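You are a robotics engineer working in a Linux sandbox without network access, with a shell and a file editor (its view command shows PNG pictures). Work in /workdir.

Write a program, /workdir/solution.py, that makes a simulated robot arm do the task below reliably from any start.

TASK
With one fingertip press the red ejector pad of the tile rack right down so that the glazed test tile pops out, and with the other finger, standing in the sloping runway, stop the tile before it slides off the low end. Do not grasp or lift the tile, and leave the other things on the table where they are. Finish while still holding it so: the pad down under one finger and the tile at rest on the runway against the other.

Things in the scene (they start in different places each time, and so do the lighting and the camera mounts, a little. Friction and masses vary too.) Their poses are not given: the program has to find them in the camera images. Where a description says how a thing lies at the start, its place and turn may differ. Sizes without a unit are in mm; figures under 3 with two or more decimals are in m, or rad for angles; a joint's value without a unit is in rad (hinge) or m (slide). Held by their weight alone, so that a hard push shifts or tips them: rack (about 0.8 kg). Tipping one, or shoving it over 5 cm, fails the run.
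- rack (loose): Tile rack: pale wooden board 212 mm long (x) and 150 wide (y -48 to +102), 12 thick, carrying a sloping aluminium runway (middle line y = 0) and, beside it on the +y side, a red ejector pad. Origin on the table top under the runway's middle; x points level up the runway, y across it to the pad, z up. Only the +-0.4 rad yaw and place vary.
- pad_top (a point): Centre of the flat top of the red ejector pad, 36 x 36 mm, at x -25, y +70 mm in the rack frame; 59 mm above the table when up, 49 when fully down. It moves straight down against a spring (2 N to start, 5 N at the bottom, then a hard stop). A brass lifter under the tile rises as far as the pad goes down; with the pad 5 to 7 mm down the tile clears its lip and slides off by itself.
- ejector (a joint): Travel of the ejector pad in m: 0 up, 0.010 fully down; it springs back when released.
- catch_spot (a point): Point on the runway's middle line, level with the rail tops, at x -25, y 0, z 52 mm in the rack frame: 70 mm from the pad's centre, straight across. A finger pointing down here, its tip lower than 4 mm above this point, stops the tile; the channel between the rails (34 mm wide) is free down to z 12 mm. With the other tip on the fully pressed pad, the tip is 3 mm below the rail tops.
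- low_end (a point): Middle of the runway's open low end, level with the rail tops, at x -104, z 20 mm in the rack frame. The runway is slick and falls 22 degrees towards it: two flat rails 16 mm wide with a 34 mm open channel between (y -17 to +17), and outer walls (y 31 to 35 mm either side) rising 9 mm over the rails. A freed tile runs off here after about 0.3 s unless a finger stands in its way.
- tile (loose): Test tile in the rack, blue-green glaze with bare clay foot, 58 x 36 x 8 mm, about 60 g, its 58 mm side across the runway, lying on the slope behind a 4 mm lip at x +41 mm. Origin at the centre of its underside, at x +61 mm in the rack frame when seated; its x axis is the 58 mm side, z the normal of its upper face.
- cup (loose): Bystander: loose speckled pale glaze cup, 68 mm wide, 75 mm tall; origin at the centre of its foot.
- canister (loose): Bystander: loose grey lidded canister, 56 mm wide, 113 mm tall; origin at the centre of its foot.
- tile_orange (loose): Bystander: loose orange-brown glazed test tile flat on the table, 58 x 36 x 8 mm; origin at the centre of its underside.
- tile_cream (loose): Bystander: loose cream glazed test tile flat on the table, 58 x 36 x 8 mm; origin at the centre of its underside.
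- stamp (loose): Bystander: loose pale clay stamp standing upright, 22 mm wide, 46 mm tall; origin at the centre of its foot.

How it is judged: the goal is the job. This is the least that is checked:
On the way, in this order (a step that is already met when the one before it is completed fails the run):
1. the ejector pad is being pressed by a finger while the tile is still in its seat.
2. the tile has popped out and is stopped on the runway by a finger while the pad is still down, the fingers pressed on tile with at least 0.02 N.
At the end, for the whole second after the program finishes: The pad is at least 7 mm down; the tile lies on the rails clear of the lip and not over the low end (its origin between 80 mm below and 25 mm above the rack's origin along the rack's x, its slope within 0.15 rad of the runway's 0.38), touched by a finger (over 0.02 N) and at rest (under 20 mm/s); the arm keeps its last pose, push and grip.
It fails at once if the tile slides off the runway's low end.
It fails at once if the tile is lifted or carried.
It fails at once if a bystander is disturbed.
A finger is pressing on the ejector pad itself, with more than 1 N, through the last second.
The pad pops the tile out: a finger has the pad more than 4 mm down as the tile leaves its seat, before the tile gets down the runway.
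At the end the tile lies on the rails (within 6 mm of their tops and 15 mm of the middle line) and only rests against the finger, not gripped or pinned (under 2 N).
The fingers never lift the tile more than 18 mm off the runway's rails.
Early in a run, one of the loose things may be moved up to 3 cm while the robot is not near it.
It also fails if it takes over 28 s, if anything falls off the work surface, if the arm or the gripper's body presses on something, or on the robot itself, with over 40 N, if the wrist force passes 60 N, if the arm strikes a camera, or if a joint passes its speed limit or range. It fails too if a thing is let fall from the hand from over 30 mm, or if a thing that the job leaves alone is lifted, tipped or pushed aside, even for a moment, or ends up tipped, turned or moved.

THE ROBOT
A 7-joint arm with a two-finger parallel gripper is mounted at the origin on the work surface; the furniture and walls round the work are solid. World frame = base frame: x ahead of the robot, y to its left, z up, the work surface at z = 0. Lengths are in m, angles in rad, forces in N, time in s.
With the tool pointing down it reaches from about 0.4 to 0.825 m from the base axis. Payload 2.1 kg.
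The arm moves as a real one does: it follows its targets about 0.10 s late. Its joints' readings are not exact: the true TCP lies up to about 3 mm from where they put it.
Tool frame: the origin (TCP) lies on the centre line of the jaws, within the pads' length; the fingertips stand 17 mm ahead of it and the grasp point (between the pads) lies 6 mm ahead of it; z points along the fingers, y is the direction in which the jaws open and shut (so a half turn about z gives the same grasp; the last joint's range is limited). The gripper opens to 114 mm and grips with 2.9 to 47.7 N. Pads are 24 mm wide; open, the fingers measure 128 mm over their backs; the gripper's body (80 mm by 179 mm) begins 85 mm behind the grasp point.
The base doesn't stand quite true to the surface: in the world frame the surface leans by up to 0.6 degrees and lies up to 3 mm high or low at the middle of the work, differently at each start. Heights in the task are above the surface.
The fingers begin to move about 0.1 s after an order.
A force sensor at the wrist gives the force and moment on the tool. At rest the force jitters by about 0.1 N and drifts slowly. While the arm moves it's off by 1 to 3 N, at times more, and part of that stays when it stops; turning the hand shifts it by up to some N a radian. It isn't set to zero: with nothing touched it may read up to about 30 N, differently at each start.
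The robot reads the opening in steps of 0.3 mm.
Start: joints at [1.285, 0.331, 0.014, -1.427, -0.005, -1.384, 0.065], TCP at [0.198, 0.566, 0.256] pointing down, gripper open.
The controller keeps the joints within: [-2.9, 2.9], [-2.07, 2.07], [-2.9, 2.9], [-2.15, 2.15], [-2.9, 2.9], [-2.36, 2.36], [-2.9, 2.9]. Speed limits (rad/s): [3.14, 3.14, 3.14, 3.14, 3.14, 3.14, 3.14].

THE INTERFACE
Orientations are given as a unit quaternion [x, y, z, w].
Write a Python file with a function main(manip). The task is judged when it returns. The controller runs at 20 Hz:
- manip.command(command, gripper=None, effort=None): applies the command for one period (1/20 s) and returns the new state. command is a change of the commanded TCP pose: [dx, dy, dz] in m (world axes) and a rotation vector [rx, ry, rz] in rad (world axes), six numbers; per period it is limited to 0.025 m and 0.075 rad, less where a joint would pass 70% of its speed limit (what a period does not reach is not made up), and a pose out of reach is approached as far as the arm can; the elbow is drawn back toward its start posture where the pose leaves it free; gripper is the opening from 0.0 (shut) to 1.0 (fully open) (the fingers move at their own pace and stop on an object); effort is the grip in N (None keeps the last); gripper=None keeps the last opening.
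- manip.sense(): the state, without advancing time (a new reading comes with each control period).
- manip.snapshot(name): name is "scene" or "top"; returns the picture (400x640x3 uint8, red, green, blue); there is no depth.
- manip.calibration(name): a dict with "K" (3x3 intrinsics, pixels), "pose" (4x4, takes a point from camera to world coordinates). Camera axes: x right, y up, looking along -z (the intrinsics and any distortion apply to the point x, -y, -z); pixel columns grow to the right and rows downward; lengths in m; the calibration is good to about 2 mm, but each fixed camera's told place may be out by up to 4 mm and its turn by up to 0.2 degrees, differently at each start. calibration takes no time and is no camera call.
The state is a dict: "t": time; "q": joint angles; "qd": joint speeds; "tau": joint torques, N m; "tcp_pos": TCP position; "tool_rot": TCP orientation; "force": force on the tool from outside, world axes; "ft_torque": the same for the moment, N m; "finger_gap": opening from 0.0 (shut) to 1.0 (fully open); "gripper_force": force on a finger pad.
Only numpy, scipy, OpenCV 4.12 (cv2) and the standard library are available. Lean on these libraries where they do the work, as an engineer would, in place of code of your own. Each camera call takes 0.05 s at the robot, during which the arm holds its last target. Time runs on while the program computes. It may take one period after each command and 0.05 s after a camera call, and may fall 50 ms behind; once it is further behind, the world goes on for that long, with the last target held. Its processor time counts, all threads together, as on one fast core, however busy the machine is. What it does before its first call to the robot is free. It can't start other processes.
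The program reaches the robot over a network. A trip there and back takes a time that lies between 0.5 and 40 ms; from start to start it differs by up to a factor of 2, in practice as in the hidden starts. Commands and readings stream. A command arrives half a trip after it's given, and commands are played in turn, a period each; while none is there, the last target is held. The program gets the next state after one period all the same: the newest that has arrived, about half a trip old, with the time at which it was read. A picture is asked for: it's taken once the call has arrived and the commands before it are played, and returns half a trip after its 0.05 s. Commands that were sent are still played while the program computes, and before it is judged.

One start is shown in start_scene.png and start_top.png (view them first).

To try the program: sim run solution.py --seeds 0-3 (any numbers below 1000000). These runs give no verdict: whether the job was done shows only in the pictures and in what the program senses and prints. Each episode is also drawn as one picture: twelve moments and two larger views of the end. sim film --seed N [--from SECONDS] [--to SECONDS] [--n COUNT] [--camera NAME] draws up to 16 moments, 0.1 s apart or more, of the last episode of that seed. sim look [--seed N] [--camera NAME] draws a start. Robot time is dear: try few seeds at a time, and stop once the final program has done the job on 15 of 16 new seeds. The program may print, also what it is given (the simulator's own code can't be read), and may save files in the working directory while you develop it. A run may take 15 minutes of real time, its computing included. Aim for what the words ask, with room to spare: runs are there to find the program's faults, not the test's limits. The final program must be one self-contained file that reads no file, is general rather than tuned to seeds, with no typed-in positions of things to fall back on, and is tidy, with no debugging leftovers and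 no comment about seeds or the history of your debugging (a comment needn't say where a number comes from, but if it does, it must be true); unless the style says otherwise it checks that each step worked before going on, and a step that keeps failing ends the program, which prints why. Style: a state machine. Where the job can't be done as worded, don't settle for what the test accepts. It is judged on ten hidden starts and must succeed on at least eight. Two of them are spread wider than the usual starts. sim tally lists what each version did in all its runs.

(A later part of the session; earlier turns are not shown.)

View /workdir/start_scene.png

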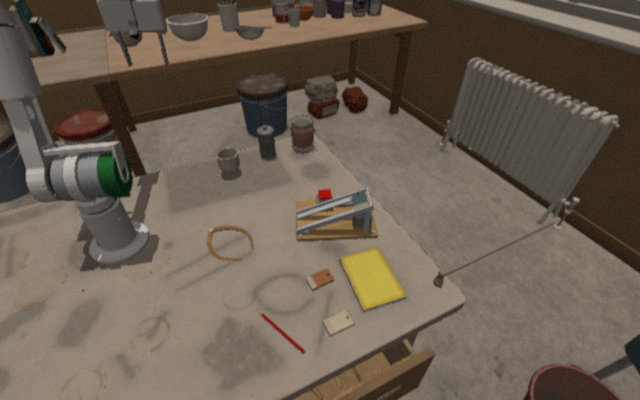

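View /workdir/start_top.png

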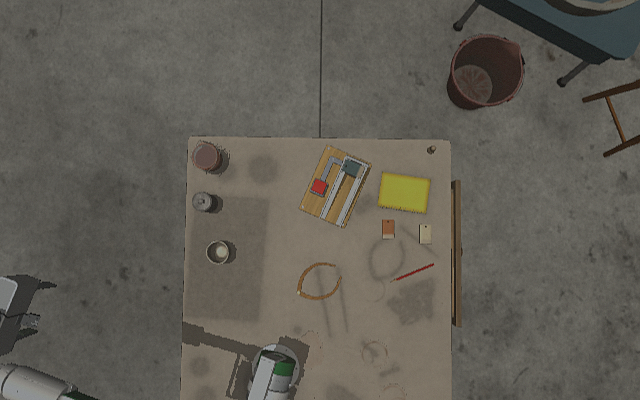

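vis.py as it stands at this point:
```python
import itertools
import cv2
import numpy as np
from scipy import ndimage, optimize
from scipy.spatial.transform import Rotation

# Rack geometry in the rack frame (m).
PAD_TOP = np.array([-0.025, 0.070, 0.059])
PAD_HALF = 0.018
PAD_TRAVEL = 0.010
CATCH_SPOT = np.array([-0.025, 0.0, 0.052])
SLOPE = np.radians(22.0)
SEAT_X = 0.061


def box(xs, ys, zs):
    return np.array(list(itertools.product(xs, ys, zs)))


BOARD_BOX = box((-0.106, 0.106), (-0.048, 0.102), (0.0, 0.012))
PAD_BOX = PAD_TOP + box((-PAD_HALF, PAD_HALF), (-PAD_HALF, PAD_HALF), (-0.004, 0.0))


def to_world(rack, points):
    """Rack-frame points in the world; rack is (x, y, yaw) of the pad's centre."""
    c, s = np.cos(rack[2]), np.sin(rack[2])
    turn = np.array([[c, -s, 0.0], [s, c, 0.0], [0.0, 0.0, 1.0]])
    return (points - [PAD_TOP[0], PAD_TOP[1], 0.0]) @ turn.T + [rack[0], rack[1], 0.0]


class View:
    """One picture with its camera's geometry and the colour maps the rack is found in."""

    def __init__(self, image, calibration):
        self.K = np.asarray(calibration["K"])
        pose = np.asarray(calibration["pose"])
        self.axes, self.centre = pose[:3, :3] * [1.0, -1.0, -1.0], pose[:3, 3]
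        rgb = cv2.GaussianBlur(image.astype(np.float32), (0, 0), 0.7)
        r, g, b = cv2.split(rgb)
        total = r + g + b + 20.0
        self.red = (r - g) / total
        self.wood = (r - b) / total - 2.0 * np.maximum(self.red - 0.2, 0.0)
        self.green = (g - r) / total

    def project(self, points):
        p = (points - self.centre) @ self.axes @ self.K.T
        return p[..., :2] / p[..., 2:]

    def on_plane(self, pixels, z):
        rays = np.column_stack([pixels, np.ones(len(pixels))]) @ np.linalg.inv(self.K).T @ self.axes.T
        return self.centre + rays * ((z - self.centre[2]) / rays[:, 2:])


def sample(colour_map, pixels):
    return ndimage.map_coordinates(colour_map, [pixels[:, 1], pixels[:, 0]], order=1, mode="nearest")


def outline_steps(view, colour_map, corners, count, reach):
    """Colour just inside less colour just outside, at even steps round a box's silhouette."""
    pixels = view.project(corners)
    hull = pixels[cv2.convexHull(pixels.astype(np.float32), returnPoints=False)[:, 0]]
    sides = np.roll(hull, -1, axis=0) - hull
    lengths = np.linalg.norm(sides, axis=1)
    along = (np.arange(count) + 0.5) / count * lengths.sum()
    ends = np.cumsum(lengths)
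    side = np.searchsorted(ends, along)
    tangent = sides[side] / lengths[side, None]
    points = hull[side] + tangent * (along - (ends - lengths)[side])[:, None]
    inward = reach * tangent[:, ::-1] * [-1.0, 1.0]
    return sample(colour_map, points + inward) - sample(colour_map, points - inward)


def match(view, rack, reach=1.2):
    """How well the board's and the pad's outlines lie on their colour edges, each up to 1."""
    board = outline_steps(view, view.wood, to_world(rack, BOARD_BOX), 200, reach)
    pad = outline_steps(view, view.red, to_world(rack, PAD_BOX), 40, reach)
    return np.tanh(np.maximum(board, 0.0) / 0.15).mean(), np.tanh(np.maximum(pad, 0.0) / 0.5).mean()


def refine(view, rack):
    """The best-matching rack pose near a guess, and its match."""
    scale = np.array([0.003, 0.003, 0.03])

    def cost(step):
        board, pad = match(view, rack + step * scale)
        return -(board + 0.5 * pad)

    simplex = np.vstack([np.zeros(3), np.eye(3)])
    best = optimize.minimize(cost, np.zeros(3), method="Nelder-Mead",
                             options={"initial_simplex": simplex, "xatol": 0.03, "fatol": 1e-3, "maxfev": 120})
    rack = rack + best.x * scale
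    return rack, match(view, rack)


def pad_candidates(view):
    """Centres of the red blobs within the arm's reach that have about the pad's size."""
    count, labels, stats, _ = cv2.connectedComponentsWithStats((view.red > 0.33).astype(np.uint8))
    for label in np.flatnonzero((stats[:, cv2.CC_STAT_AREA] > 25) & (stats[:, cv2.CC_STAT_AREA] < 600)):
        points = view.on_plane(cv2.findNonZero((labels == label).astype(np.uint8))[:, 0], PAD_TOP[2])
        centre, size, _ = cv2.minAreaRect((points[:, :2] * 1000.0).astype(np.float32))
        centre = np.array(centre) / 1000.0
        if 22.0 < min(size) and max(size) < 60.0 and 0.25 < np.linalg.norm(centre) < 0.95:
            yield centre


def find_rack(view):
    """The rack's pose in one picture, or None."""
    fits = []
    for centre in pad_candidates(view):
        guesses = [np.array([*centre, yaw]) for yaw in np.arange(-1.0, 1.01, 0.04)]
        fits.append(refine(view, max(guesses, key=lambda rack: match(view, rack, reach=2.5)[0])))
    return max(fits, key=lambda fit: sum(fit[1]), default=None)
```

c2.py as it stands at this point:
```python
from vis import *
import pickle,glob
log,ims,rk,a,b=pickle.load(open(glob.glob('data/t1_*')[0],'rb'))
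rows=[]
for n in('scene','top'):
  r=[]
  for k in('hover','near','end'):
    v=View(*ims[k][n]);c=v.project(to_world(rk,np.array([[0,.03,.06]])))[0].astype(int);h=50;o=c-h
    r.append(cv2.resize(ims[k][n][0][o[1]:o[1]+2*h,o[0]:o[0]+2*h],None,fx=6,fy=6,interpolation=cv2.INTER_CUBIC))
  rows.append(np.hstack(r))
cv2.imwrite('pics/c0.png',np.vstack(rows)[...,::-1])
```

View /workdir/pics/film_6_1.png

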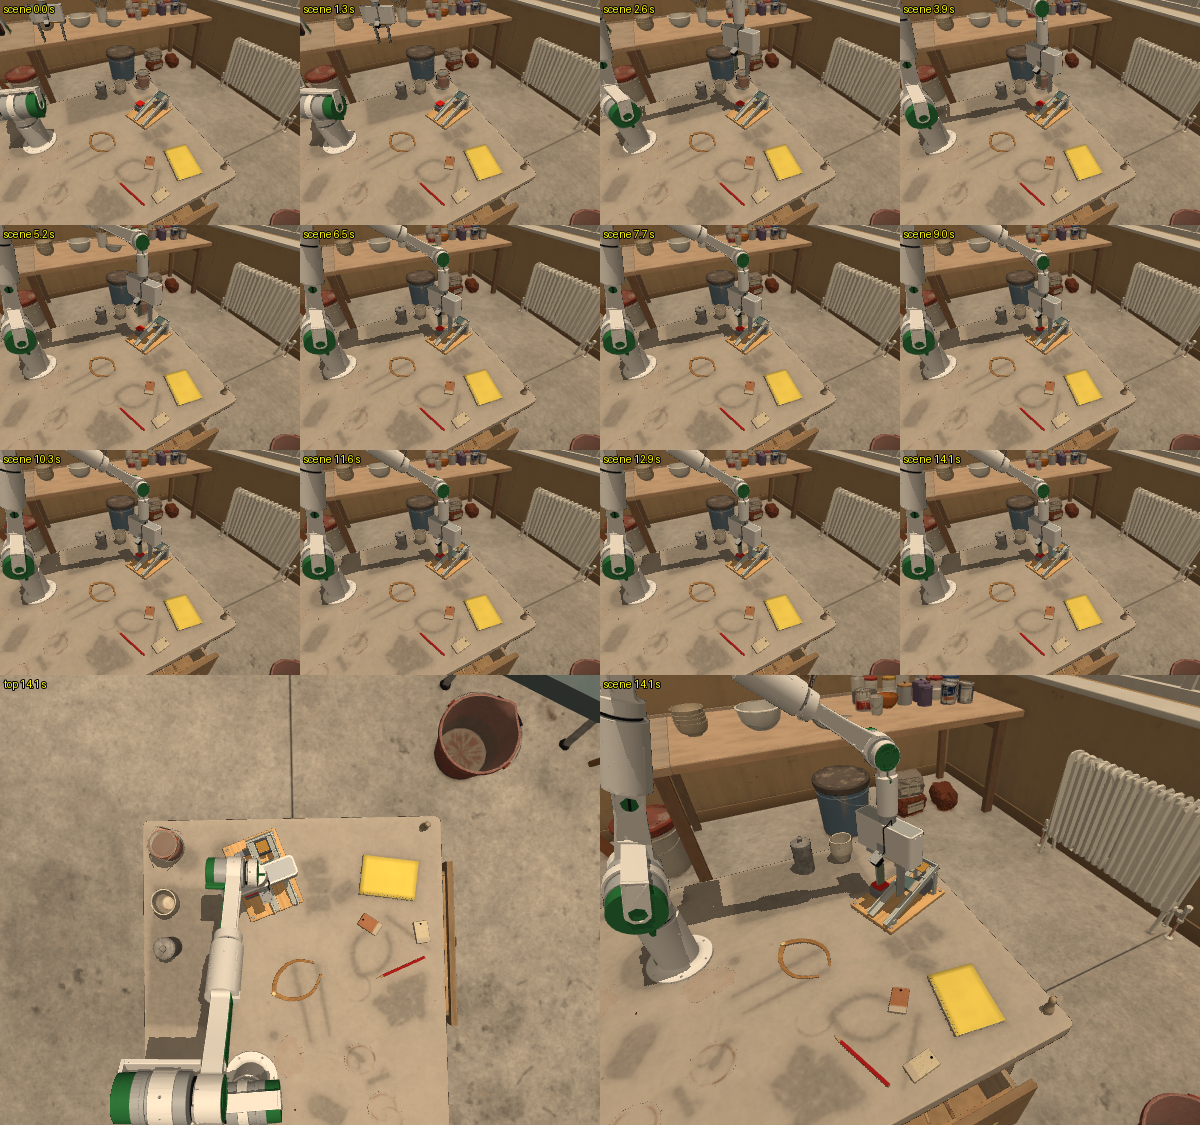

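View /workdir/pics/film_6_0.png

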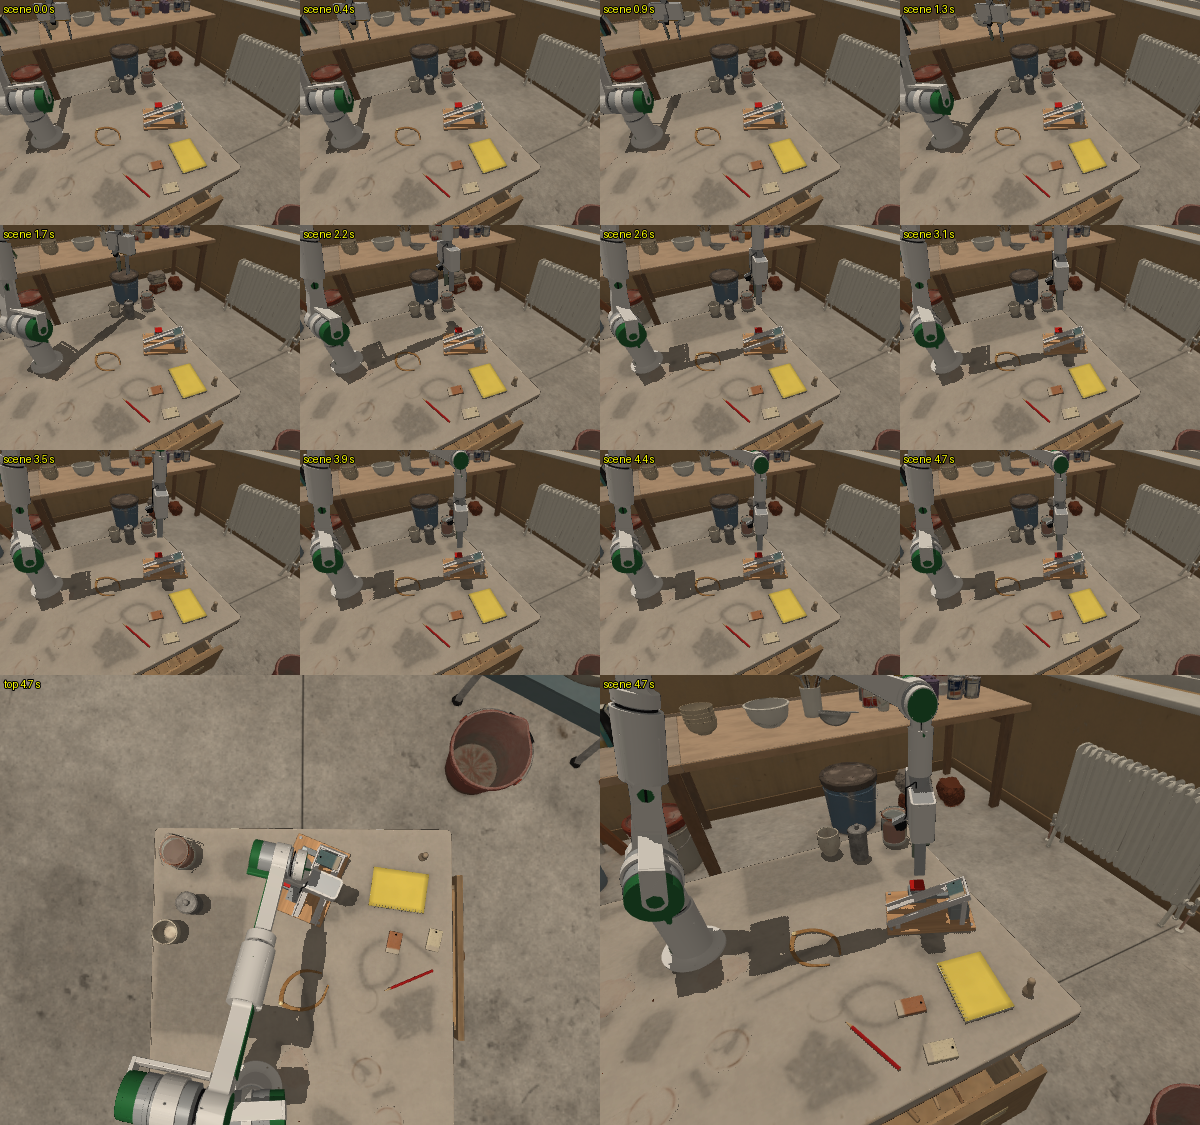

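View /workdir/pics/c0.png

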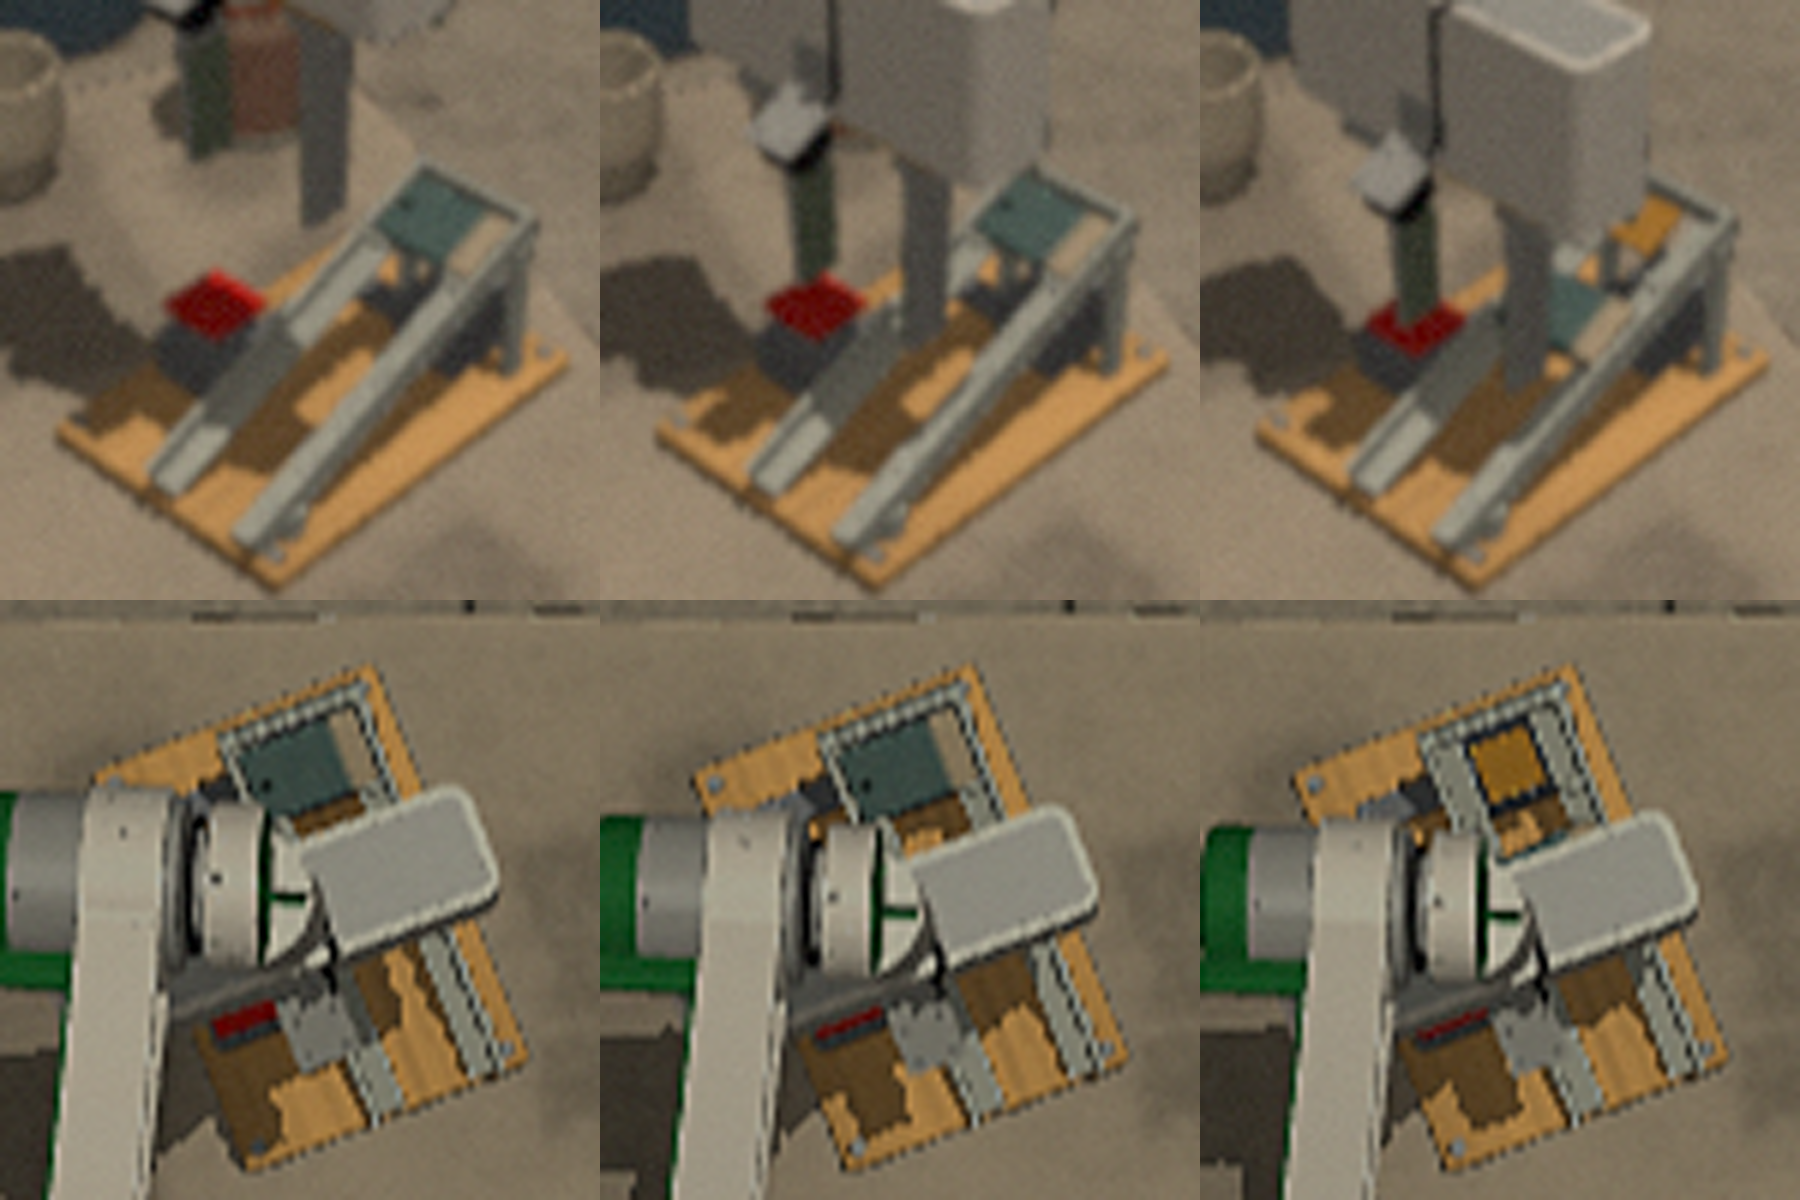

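```bash
cd /workdir; cat > solution.py <<'E'
"""Press the tile rack's ejector pad with one finger and stop the tile with the other.

The pad and the runway's middle line lie side by side, so the hand points straight down with
its fingertips that far apart. One slow descent then presses the pad and puts the other finger
in the tile's way before the tile comes free.

States: LOCATE -> APPROACH -> LOWER -> PRESS -> HOLD -> VERIFY -> DONE.
A failed check leads through WITHDRAW back to LOCATE, unless the tile has left its seat:
from then on the hand stays where it is, as lifting it would let the tile go.
"""
import itertools
from collections import deque
from enum import Enum, auto

import cv2
import numpy as np
from scipy import ndimage, optimize
from scipy.spatial.transform import Rotation

# The rack, in its own frame (m, rad).
PAD_TOP = np.array([-0.025, 0.070, 0.059])
PAD_HALF = 0.018
PAD_TRAVEL = 0.010
CATCH_SPOT = np.array([-0.025, 0.0, 0.052])
SLOPE = np.radians(22.0)
TILE_THICKNESS = 0.008
SEAT_X = 0.058                # middle of the seated tile's upper face
CAUGHT_X = 0.008              # a spot on that face when the tile rests against the finger

# The robot.
PERIOD = 0.05
TIP_AHEAD = 0.017
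FULL_OPENING = 0.114
FINGER_THICKNESS = 0.007
OPENING = (PAD_TOP[1] - CATCH_SPOT[1] - FINGER_THICKNESS) / FULL_OPENING
CAMERAS = ("top", "scene")

# Fingertip heights (m).
TRAVEL_HEIGHT = 0.22
HOVER_HEIGHT = 0.135
READY_HEIGHT = 0.074
LOWEST_HEIGHT = PAD_TOP[2] - PAD_TRAVEL - 0.012

# Pressing (m, N, s).
PRESS_SPEED = 0.007
TOUCH_FORCE = 1.2
STOP_FORCE = 8.0              # more than the spring gives: the pad is on its hard stop
HOLD_FORCE = 10.0
HOLD_GAIN = 0.00015           # m/s for each N of error
SIDE_FORCE_LIMIT = 12.0
LEAST_TRAVEL = 0.008

MAX_ATTEMPTS = 3
TIME_LIMIT = 27.0


def box(xs, ys, zs):
    return np.array(list(itertools.product(xs, ys, zs)))


BOARD_BOX = box((-0.106, 0.106), (-0.048, 0.102), (0.0, 0.012))
PAD_BOX = PAD_TOP + box((-PAD_HALF, PAD_HALF), (-PAD_HALF, PAD_HALF), (-0.004, 0.0))


# ---------------------------------------------------------------- seeing

def to_world(rack, points):
    """Rack-frame points in the world. A rack pose is (x, y) of the pad's centre, and yaw."""
    c, s = np.cos(rack[2]), np.sin(rack[2])
    turn = np.array([[c, -s, 0.0], [s, c, 0.0], [0.0, 0.0, 1.0]])
    return (points - [PAD_TOP[0], PAD_TOP[1], 0.0]) @ turn.T + [rack[0], rack[1], 0.0]


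class View:
    """One picture: its camera's geometry, and colour maps that shadows hardly change."""

    def __init__(self, image, calibration):
        self.K = np.asarray(calibration["K"])
        pose = np.asarray(calibration["pose"])
        self.axes, self.centre = pose[:3, :3] * [1.0, -1.0, -1.0], pose[:3, 3]
        r, g, b = cv2.split(cv2.GaussianBlur(image.astype(np.float32), (0, 0), 0.7))
        total = r + g + b + 20.0
        self.red = (r - g) / total
        self.wood = (r - b) / total - 2.0 * np.maximum(self.red - 0.2, 0.0)

    def project(self, points):
        p = (points - self.centre) @ self.axes @ self.K.T
        return p[:, :2] / p[:, 2:]

    def on_plane(self, pixels, z):
        rays = np.column_stack([pixels, np.ones(len(pixels))]) @ np.linalg.inv(self.K).T @ self.axes.T
        return self.centre + rays * ((z - self.centre[2]) / rays[:, 2:])

    def weight(self, rack):
        """Inverse covariance of the pad's place from this camera, given its mounting errors."""
        ray = to_world(rack, PAD_TOP) - self.centre
        across = 0.0023 ** 2 + (0.0018 * np.linalg.norm(ray)) ** 2
        slant = ray[:2] / ray[2]
        return np.linalg.inv(across * np.eye(2) + (across + 0.002 ** 2) * np.outer(slant, slant))


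def sample(colour_map, pixels):
    return ndimage.map_coordinates(colour_map, [pixels[:, 1], pixels[:, 0]], order=1, mode="nearest")


def outline_steps(view, colour_map, corners, count, reach):
    """Colour `reach` pixels inside less colour as far outside, all round a box's silhouette."""
    pixels = view.project(corners)
    hull = pixels[cv2.convexHull(pixels.astype(np.float32), returnPoints=False)[:, 0]]
    sides = np.roll(hull, -1, axis=0) - hull
    lengths = np.linalg.norm(sides, axis=1)
    ends = np.cumsum(lengths)
    along = (np.arange(count) + 0.5) / count * ends[-1]
    side = np.searchsorted(ends, along)
    tangent = sides[side] / lengths[side, None]
    points = hull[side] + tangent * (along - (ends - lengths)[side])[:, None]
    inward = reach * tangent[:, ::-1] * [-1.0, 1.0]
    return sample(colour_map, points + inward) - sample(colour_map, points - inward)


def match(view, rack, reach=1.2):
    """How well the board's and the pad's outlines lie on their colour edges, from 0 to 1."""
    board = outline_steps(view, view.wood, to_world(rack, BOARD_BOX), 200, reach)
    pad = outline_steps(view, view.red, to_world(rack, PAD_BOX), 40, reach)
    return (0.7 * np.tanh(np.maximum(board, 0.0) / 0.15).mean()
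            + 0.3 * np.tanh(np.maximum(pad, 0.0) / 0.5).mean())


def best_fit(view, guesses):
    """The most promising of the guessed rack poses, refined."""
    guess = max(guesses, key=lambda rack: match(view, rack, reach=2.5))
    scale = np.array([0.003, 0.003, 0.03])
    options = {"initial_simplex": np.vstack([np.zeros(3), np.eye(3)]),
               "xatol": 0.03, "fatol": 1e-3, "maxfev": 120}
    best = optimize.minimize(lambda step: -match(view, guess + step * scale), np.zeros(3),
                             method="Nelder-Mead", options=options)
    return guess + best.x * scale


def pad_candidates(view):
    """Centres of the red blobs within the arm's reach that have about the pad's size."""
    _, labels, stats, _ = cv2.connectedComponentsWithStats((view.red > 0.3).astype(np.uint8))
    areas = stats[:, cv2.CC_STAT_AREA]
    for label in np.flatnonzero((areas > 25) & (areas < 600)):
        points = view.on_plane(cv2.findNonZero((labels == label).astype(np.uint8))[:, 0], PAD_TOP[2])
        centre, size, _ = cv2.minAreaRect(points[:, :2].astype(np.float32))
        if 0.022 < min(size) and max(size) < 0.060 and 0.25 < np.linalg.norm(centre) < 0.95:
            yield centre


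def find_rack(view):
    """The rack's pose from anywhere in the picture, or None."""
    fits = [best_fit(view, [np.array([*centre, yaw]) for yaw in np.arange(-1.0, 1.01, 0.04)])
            for centre in pad_candidates(view)]
    return max(fits, key=lambda rack: match(view, rack), default=None)


def find_rack_near(view, rack):
    """The rack's pose within a few cm of a known one. It may be partly hidden."""
    shifts = np.linspace(-0.036, 0.036, 13)
    return best_fit(view, rack + box(shifts, shifts, (0.0,)))


def same_place(a, b, distance, angle):
    return np.linalg.norm(a[:2] - b[:2]) < distance and abs(a[2] - b[2]) < angle


def glaze_tint(view, rack, x):
    """Green less red over a patch above the channel at x, where a tile's upper face would be."""
    points = box(x + np.linspace(-0.008, 0.008, 5), np.linspace(-0.010, 0.006, 5), (0.0,))
    points[:, 2] = (CATCH_SPOT[2] + (points[:, 0] - CATCH_SPOT[0]) * np.tan(SLOPE)
                    + TILE_THICKNESS / np.cos(SLOPE))
    return -sample(view.red, view.project(to_world(rack, points)))


# ---------------------------------------------------------------- moving

def to_polar(p):
    return np.array([np.hypot(p[0], p[1]), np.arctan2(p[1], p[0]), p[2]])


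def from_polar(radius, bearing, z):
    return np.array([radius * np.cos(bearing), radius * np.sin(bearing), z])


def pointing_down(yaw):
    return Rotation.from_euler("xz", [np.pi, yaw])


class OutOfTime(Exception):
    pass


class Arm:
    """Keeps the commanded TCP pose, and moves it."""

    def __init__(self, manip):
        self.manip = manip
        self.state = manip.sense()
        self.position = np.array(self.state["tcp_pos"])
        self.rotation = Rotation.from_quat(self.state["tool_rot"])
        self.force_zero = np.zeros(3)

    @property
    def tip_height(self):
        return self.state["tcp_pos"][2] - TIP_AHEAD

    @property
    def force(self):
        return self.state["force"] - self.force_zero

    def step(self, position, rotation):
        if self.state["t"] > TIME_LIMIT:
            raise OutOfTime
        change = [*(position - self.position), *(rotation * self.rotation.inv()).as_rotvec()]
        self.state = self.manip.command(change, gripper=OPENING)
        self.position, self.rotation = position, rotation

    def descend(self, speed):
        self.step(self.position - [0.0, 0.0, speed * PERIOD], self.rotation)

    def rest(self, seconds):
        """Stand still, and return the states read meanwhile."""
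        states = []
        for _ in range(round(seconds / PERIOD)):
            self.descend(0.0)
            states.append(self.state)
        return states

    def move(self, position, rotation, speed):
        """Move smoothly at this mean speed, on an arc round the base."""
        start, end, first = to_polar(self.position), to_polar(position), self.rotation
        turn = (rotation * first.inv()).as_rotvec()
        seconds = max(np.linalg.norm(position - self.position) / speed, np.linalg.norm(turn) / 0.6, 0.4)
        for u in np.linspace(0.0, 1.0, round(seconds / PERIOD) + 1)[1:]:
            share = u ** 3 * (10.0 - 15.0 * u + 6.0 * u ** 2)
            self.step(from_polar(*(start + share * (end - start))), Rotation.from_rotvec(share * turn) * first)

    def settle(self):
        """Come to rest and adopt the pose that is read, so that no offset carries into the next move."""
        states = self.rest(0.5)[-3:]
        self.position = np.mean([s["tcp_pos"] for s in states], axis=0)
        self.rotation = Rotation.from_quat([s["tool_rot"] for s in states]).mean()

    def zero_force(self):
        self.force_zero = np.mean([s["force"] for s in self.rest(0.3)], axis=0)


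# ---------------------------------------------------------------- the job

class State(Enum):
    LOCATE = auto()
    APPROACH = auto()
    LOWER = auto()
    PRESS = auto()
    HOLD = auto()
    VERIFY = auto()
    WITHDRAW = auto()
    DONE = auto()
    FAILED = auto()


class Job:
    """The state machine: each state's method acts, checks the result and returns the next state."""

    def __init__(self, manip):
        self.manip = manip
        self.arm = Arm(manip)
        self.attempt = 1
        self.rack = None            # pose from both cameras together
        self.seen = {}              # pose as each camera has it
        self.glaze = None           # tint of the tile in the scene camera
        self.touch_height = None    # fingertip height at which the pad was met
        self.press_fault = None     # what went wrong in the press, if anything

    def run(self):
        actions = {State.LOCATE: self.locate, State.APPROACH: self.approach, State.LOWER: self.lower,
                   State.PRESS: self.press, State.HOLD: self.hold, State.VERIFY: self.verify,
                   State.WITHDRAW: self.withdraw}
        state = State.LOCATE
        while state in actions:
            try:
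                state = actions[state]()
            except OutOfTime:
                state = self.give_up(f"out of time in {state.name}")

    def report(self, text):
        print(f"{self.arm.state['t']:5.1f} s  {text}")

    def give_up(self, why):
        self.report(f"FAILED: {why}")
        return State.FAILED

    def retry(self, why):
        if self.attempt == MAX_ATTEMPTS:
            return self.give_up(f"{why} (attempt {self.attempt})")
        self.attempt += 1
        self.report(f"{why}; trying again")
        return State.WITHDRAW

    def look(self, camera):
        return View(self.manip.snapshot(camera), self.manip.calibration(camera))

    def hand_pose(self, tip_height):
        """The TCP pose with one fingertip over the pad and the other over the catch spot."""
        between = (PAD_TOP + CATCH_SPOT) / 2.0
        between[2] = tip_height + TIP_AHEAD
        return to_world(self.rack, between), pointing_down(self.rack[2])

    def rack_has_moved(self):
        """True if no camera still finds the rack where it had it; the arm may spoil one's view."""
        return not any(same_place(find_rack_near(self.look(camera), self.seen[camera]),
                                  self.seen[camera], 0.003, 0.04) for camera in CAMERAS)

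    def tile_at(self, view, x):
        return np.mean(glaze_tint(view, self.seen["scene"], x) > self.glaze - 0.03) > 0.3

    def locate(self):
        views = {camera: self.look(camera) for camera in CAMERAS}
        top = find_rack(views["top"])
        if top is None or match(views["top"], top) < 0.4:
            return self.retry("the rack was not found")
        scene = find_rack_near(views["scene"], top)
        if not same_place(top, scene, 0.022, 0.1):
            return self.retry("the cameras disagree about the rack")
        self.seen = {"top": top, "scene": scene}
        self.glaze = np.median(glaze_tint(views["scene"], scene, SEAT_X))
        if self.glaze < -0.04:
            return self.retry("the tile is not seen in its seat")
        top_weight, scene_weight = views["top"].weight(top), views["scene"].weight(scene)
        place = np.linalg.solve(top_weight + scene_weight, top_weight @ top[:2] + scene_weight @ scene[:2])
        self.rack = np.array([*place, top[2]])
        self.report(f"pad at ({place[0]:.3f}, {place[1]:.3f}) m, rack turned {top[2]:.2f} rad")
        return State.APPROACH

    def approach(self):
        self.arm.move(*self.hand_pose(TRAVEL_HEIGHT), speed=0.24)
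        self.arm.move(*self.hand_pose(HOVER_HEIGHT), speed=0.10)
        self.arm.settle()
        if self.rack_has_moved():
            return self.retry("the rack has moved")
        return State.LOWER

    def lower(self):
        position, rotation = self.hand_pose(READY_HEIGHT)
        self.arm.move(position, rotation, speed=0.06)
        self.arm.rest(0.3)
        if self.rack_has_moved():
            return self.retry("the rack has moved")
        if np.linalg.norm((self.arm.state["tcp_pos"] - position)[:2]) > 0.003:
            return self.retry("the hand did not reach its place over the pad")
        if abs(self.arm.state["finger_gap"] - OPENING) * FULL_OPENING > 0.002:
            return self.retry("the fingers did not reach their opening")
        return State.PRESS

    def press(self):
        """Go down slowly until something hard is met."""
        arm = self.arm
        arm.zero_force()
        self.touch_height, self.press_fault = arm.tip_height, None
        while arm.force[2] < STOP_FORCE:
            if np.linalg.norm(arm.force[:2]) > SIDE_FORCE_LIMIT:
                self.press_fault = "a finger was pushed sideways"
                return State.VERIFY
            if arm.tip_height < LOWEST_HEIGHT:
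                self.press_fault = "the pad's stop was not felt"
                return State.VERIFY
            arm.descend(PRESS_SPEED)
            if arm.force[2] < TOUCH_FORCE and arm.state["gripper_force"] < 0.3:
                self.touch_height = arm.tip_height
        return State.HOLD

    def hold(self):
        """Bring the push to a steady HOLD_FORCE while the tile comes to rest."""
        arm = self.arm
        pushes = deque(maxlen=10)
        for _ in range(round(2.0 / PERIOD)):
            arm.descend(HOLD_GAIN * (HOLD_FORCE - arm.force[2]))
            pushes.append(arm.force[2])
        travel = self.touch_height - arm.tip_height
        self.report(f"pad pressed {travel * 1000:.1f} mm, held with {np.mean(pushes):.1f} N")
        if travel < LEAST_TRAVEL:
            self.press_fault = "the hand was stopped before the pad was down"
        elif np.mean(pushes) < STOP_FORCE:
            self.press_fault = "the pad is not held on its stop"
        return State.VERIFY

    def verify(self):
        view = self.look("scene")
        seated, caught = self.tile_at(view, SEAT_X), self.tile_at(view, CAUGHT_X)
        if seated and not caught:
            return self.retry(self.press_fault or "the tile stayed in its seat")
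        if self.press_fault:
            return self.give_up(f"{self.press_fault}, and the tile has left its seat")
        if not caught:
            return self.give_up("the tile has left its seat but is not seen at the finger")
        self.report("DONE: the pad is held down and the tile rests against the other finger")
        return State.DONE

    def withdraw(self):
        """Rise and swing to the left, out of both cameras' way."""
        arm = self.arm
        if self.rack is None:
            arm.rest(0.5)
            return State.LOCATE
        arm.move(np.array([*arm.position[:2], TRAVEL_HEIGHT + TIP_AHEAD]), arm.rotation, speed=0.16)
        radius, bearing, z = to_polar(self.hand_pose(TRAVEL_HEIGHT)[0])
        arm.move(from_polar(radius, bearing + 0.5, z), arm.rotation, speed=0.24)
        arm.rest(0.2)
        return State.LOCATE


def main(manip):
    Job(manip).run()
E
cat > dbg_tail.py <<'E'

import pickle as _pk
_main=main
def main(manip):
    class W:
        log=[];ims=[]
        def sense(s):return manip.sense()
        def calibration(s,n):return manip.calibration(n)
        def snapshot(s,n):
            im=manip.snapshot(n);s.ims.append((n,im,manip.calibration(n),len(s.log)));return im
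        def command(s,*a,**k):
            r=manip.command(*a,**k);s.log.append(r);return r
    w=W();j=Job(w);j.run()
    n=len(w.log)
    for i in range(24):w.log.append(manip.command([0]*6))
    _pk.dump(dict(log=w.log,n=n,ims=w.ims,rack=j.rack,seen=j.seen,glaze=j.glaze,f0=j.arm.force_zero,touch=j.touch_height),open('data/r_%.3f_%.3f.pkl'%tuple(j.rack[:2]),'wb'))
E
cat > an.py <<'E'
from solution import *
import pickle,glob,os,sys
np.set_printoptions(precision=2,suppress=True,linewidth=200)
fs=sorted(glob.glob('data/r_*'),key=os.path.getmtime)[-int(sys.argv[1]):];cr=[]
for f in fs:
    d=pickle.load(open(f,'rb'));rk=d['rack'];log=d['log'];n=d['n'];R=Rotation.from_euler('z',rk[2]).inv()
    F=np.array([R.apply(s['force']-d['f0']) for s in log]);P=np.array([s['tcp_pos'] for s in log])
    print(f,'yaw %.2f'%rk[2],'top-scene',(d['seen']['top']-d['seen']['scene'])*[1e3,1e3,1],'touch %.1f stop %.1f'%(d['touch']*1e3,P[n-1,2]*1e3-17),'xyerr',(P[n-1]-to_world(rk,np.array([-.025,.035,0])))[:2]*1e3)
    print('   F end',F[n-3:n].mean(0),'after 1.2s',F[-3:].mean(0),'peak',F[n-50:,2].max().round(1),'drift mm',np.ptp(P[n:],axis=0)*1e3,'gf',round(log[-1]['gripper_force'],1),'q',log[-1]['q'])
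    o=''
    for c,im,cal,k in d['ims']:
        v=View(im,cal);r=find_rack_near(v,d['seen'][c]);o+=' %s:%.1fmm/%.2f/m%.2f'%(c[0],np.linalg.norm((r-d['seen'][c])[:2])*1e3,abs(r[2]-d['seen'][c][2]),match(v,r))
    print('  ',o)
    print('   glaze %.3f'%d['glaze'],[(np.mean(glaze_tint(v,d['seen']['scene'],x)>d['glaze']-.03).item(),round(float(np.median(glaze_tint(v,d['seen']['scene'],x))),3)) for x in(SEAT_X,CAUGHT_X)])
    c=v.project(to_world(d['seen']['scene'],np.array([[0,.03,.05]])))[0].astype(int);h=45;o=c-h
    im=cv2.resize(im[o[1]:o[1]+2*h,o[0]:o[0]+2*h],None,fx=5,fy=5,interpolation=cv2.INTER_CUBIC);cv2.putText(im,f[7:-4],(5,440),0,.6,(255,255,0),1);cr.append(im)
while len(cr)%4:cr.append(cr[0]*0)
cv2.imwrite('pics/c0.png',np.vstack([np.hstack(cr[i:i+4]) for i in range(0,len(cr),4)])[...,::-1])
E
cat solution.py dbg_tail.py > dbg.py; sim run dbg.py --seeds 0-3; python3 an.py 4
```

View /workdir/pics/c0.png

```text
seed 0: ran (14.42 s, 0.06 s of it while the program computed)
  peaks (forces smoothed over 0.04 s; joint_speed as a share of its limit): {'wrist_N': 15.83, 'joint_speed': 0.33}
  printed:
      0.0 s  pad at (0.540, -0.086) m, rack turned -0.39 rad
     11.9 s  pad pressed 10.5 mm, held with 14.2 N
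     11.9 s  DONE: the pad is held down and the tile rests against the other finger
seed 1: ran (14.52 s)
  peaks (forces smoothed over 0.04 s; joint_speed as a share of its limit): {'wrist_N': 15.74, 'joint_speed': 0.31}
  printed:
      0.0 s  pad at (0.496, -0.006) m, rack turned 0.36 rad
     12.0 s  pad pressed 10.6 mm, held with 14.8 N
     12.0 s  DONE: the pad is held down and the tile rests against the other finger
seed 2: ran (14.42 s)
  peaks (forces smoothed over 0.04 s; joint_speed as a share of its limit): {'wrist_N': 16.01, 'joint_speed': 0.4}
  printed:
      0.0 s  pad at (0.509, -0.013) m, rack turned -0.33 rad
     11.9 s  pad pressed 10.5 mm, held with 13.9 N
     11.9 s  DONE: the pad is held down and the tile rests against the other finger
seed 3: ran (15.24 s, 0.05 s of it while the program computed)
  peaks (forces smoothed over 0.04 s; joint_speed as a share of its limit): {'wrist_N': 15.74, 'joint_speed': 0.47}
  printed:
      0.0 s  pad at (0.495, -0.106) m, rack turned 0.07 rad
     12.7 s  pad pressed 10.4 mm, held with 14.9 N
     12.7 s  DONE: the pad is held down and the tile rests against the other finger
seed 0 drawn, picture: /workdir/pics/film_10_0.png
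seed 1 drawn, picture: /workdir/pics/film_10_1.png
seed 2 drawn, picture: /workdir/pics/film_10_2.png
seed 3 drawn, picture: /workdir/pics/film_10_3.png
4 run
data/r_0.496_-0.006.pkl yaw 0.36 top-scene [-5.05  4.88 -0.01] touch 59.7 stop 49.0 xyerr [0.2  0.01]
   F end [-2.97  1.36 14.33] after 1.2s [-2.77  1.23 14.19] peak 15.3 drift mm [0.01 0.   0.01] gf 7.0 q [ 0.06  0.33 -0.07 -1.89  0.03 -0.92 -0.39]
    t:0.0mm/0.00/m0.73 s:0.0mm/0.00/m0.47 t:0.3mm/0.00/m0.41 t:0.3mm/0.00/m0.38 s:1.9mm/0.01/m0.30
   glaze 0.054 [(0.0, -0.139), (0.84, 0.053)]
data/r_0.540_-0.086.pkl yaw -0.39 top-scene [ 0.27 -6.58  0.01] touch 62.8 stop 52.3 xyerr [0.02 0.1 ]
   F end [-2.54 -0.03 13.84] after 1.2s [-2.38 -0.01 13.47] peak 16.2 drift mm [0. 0. 0.] gf 6.5 q [-0.11  0.38 -0.05 -1.81  0.02 -0.95  0.22]
    t:0.0mm/0.00/m0.70 s:0.0mm/0.00/m0.37 t:0.2mm/0.00/m0.30 t:0.1mm/0.00/m0.30 s:1.6mm/0.01/m0.27
   glaze 0.045 [(0.0, -0.096), (1.0, 0.02)]
data/r_0.509_-0.013.pkl yaw -0.33 top-scene [ 5.26 -2.71  0.01] touch 60.1 stop 49.6 xyerr [0.24 0.02]
   F end [-2.19 -0.26 13.45] after 1.2s [-2.06 -0.26 13.16] peak 15.4 drift mm [0. 0. 0.] gf 6.9 q [ 0.06  0.32 -0.09 -1.91  0.04 -0.91  0.27]
    t:0.0mm/0.00/m0.71 s:0.0mm/0.00/m0.45 t:0.6mm/0.01/m0.41 t:1.1mm/0.01/m0.36 s:0.7mm/0.01/m0.31
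   glaze 0.059 [(0.0, -0.123), (1.0, 0.052)]
data/r_0.495_-0.106.pkl yaw 0.07 top-scene [ 1.28 -1.53 -0.02] touch 57.6 stop 47.2 xyerr [-0.08  0.03]
   F end [-2.49  1.11 14.48] after 1.2s [-2.37  1.21 14.07] peak 15.3 drift mm [0.01 0.   0.01] gf 7.2 q [-0.15  0.35 -0.07 -1.87  0.03 -0.92 -0.29]
    t:0.0mm/0.00/m0.68 s:0.0mm/0.00/m0.42 t:0.5mm/0.00/m0.33 t:0.4mm/0.00/m0.30 s:2.1mm/0.01/m0.28
   glaze 0.061 [(0.0, -0.11), (0.64, 0.048)]
```

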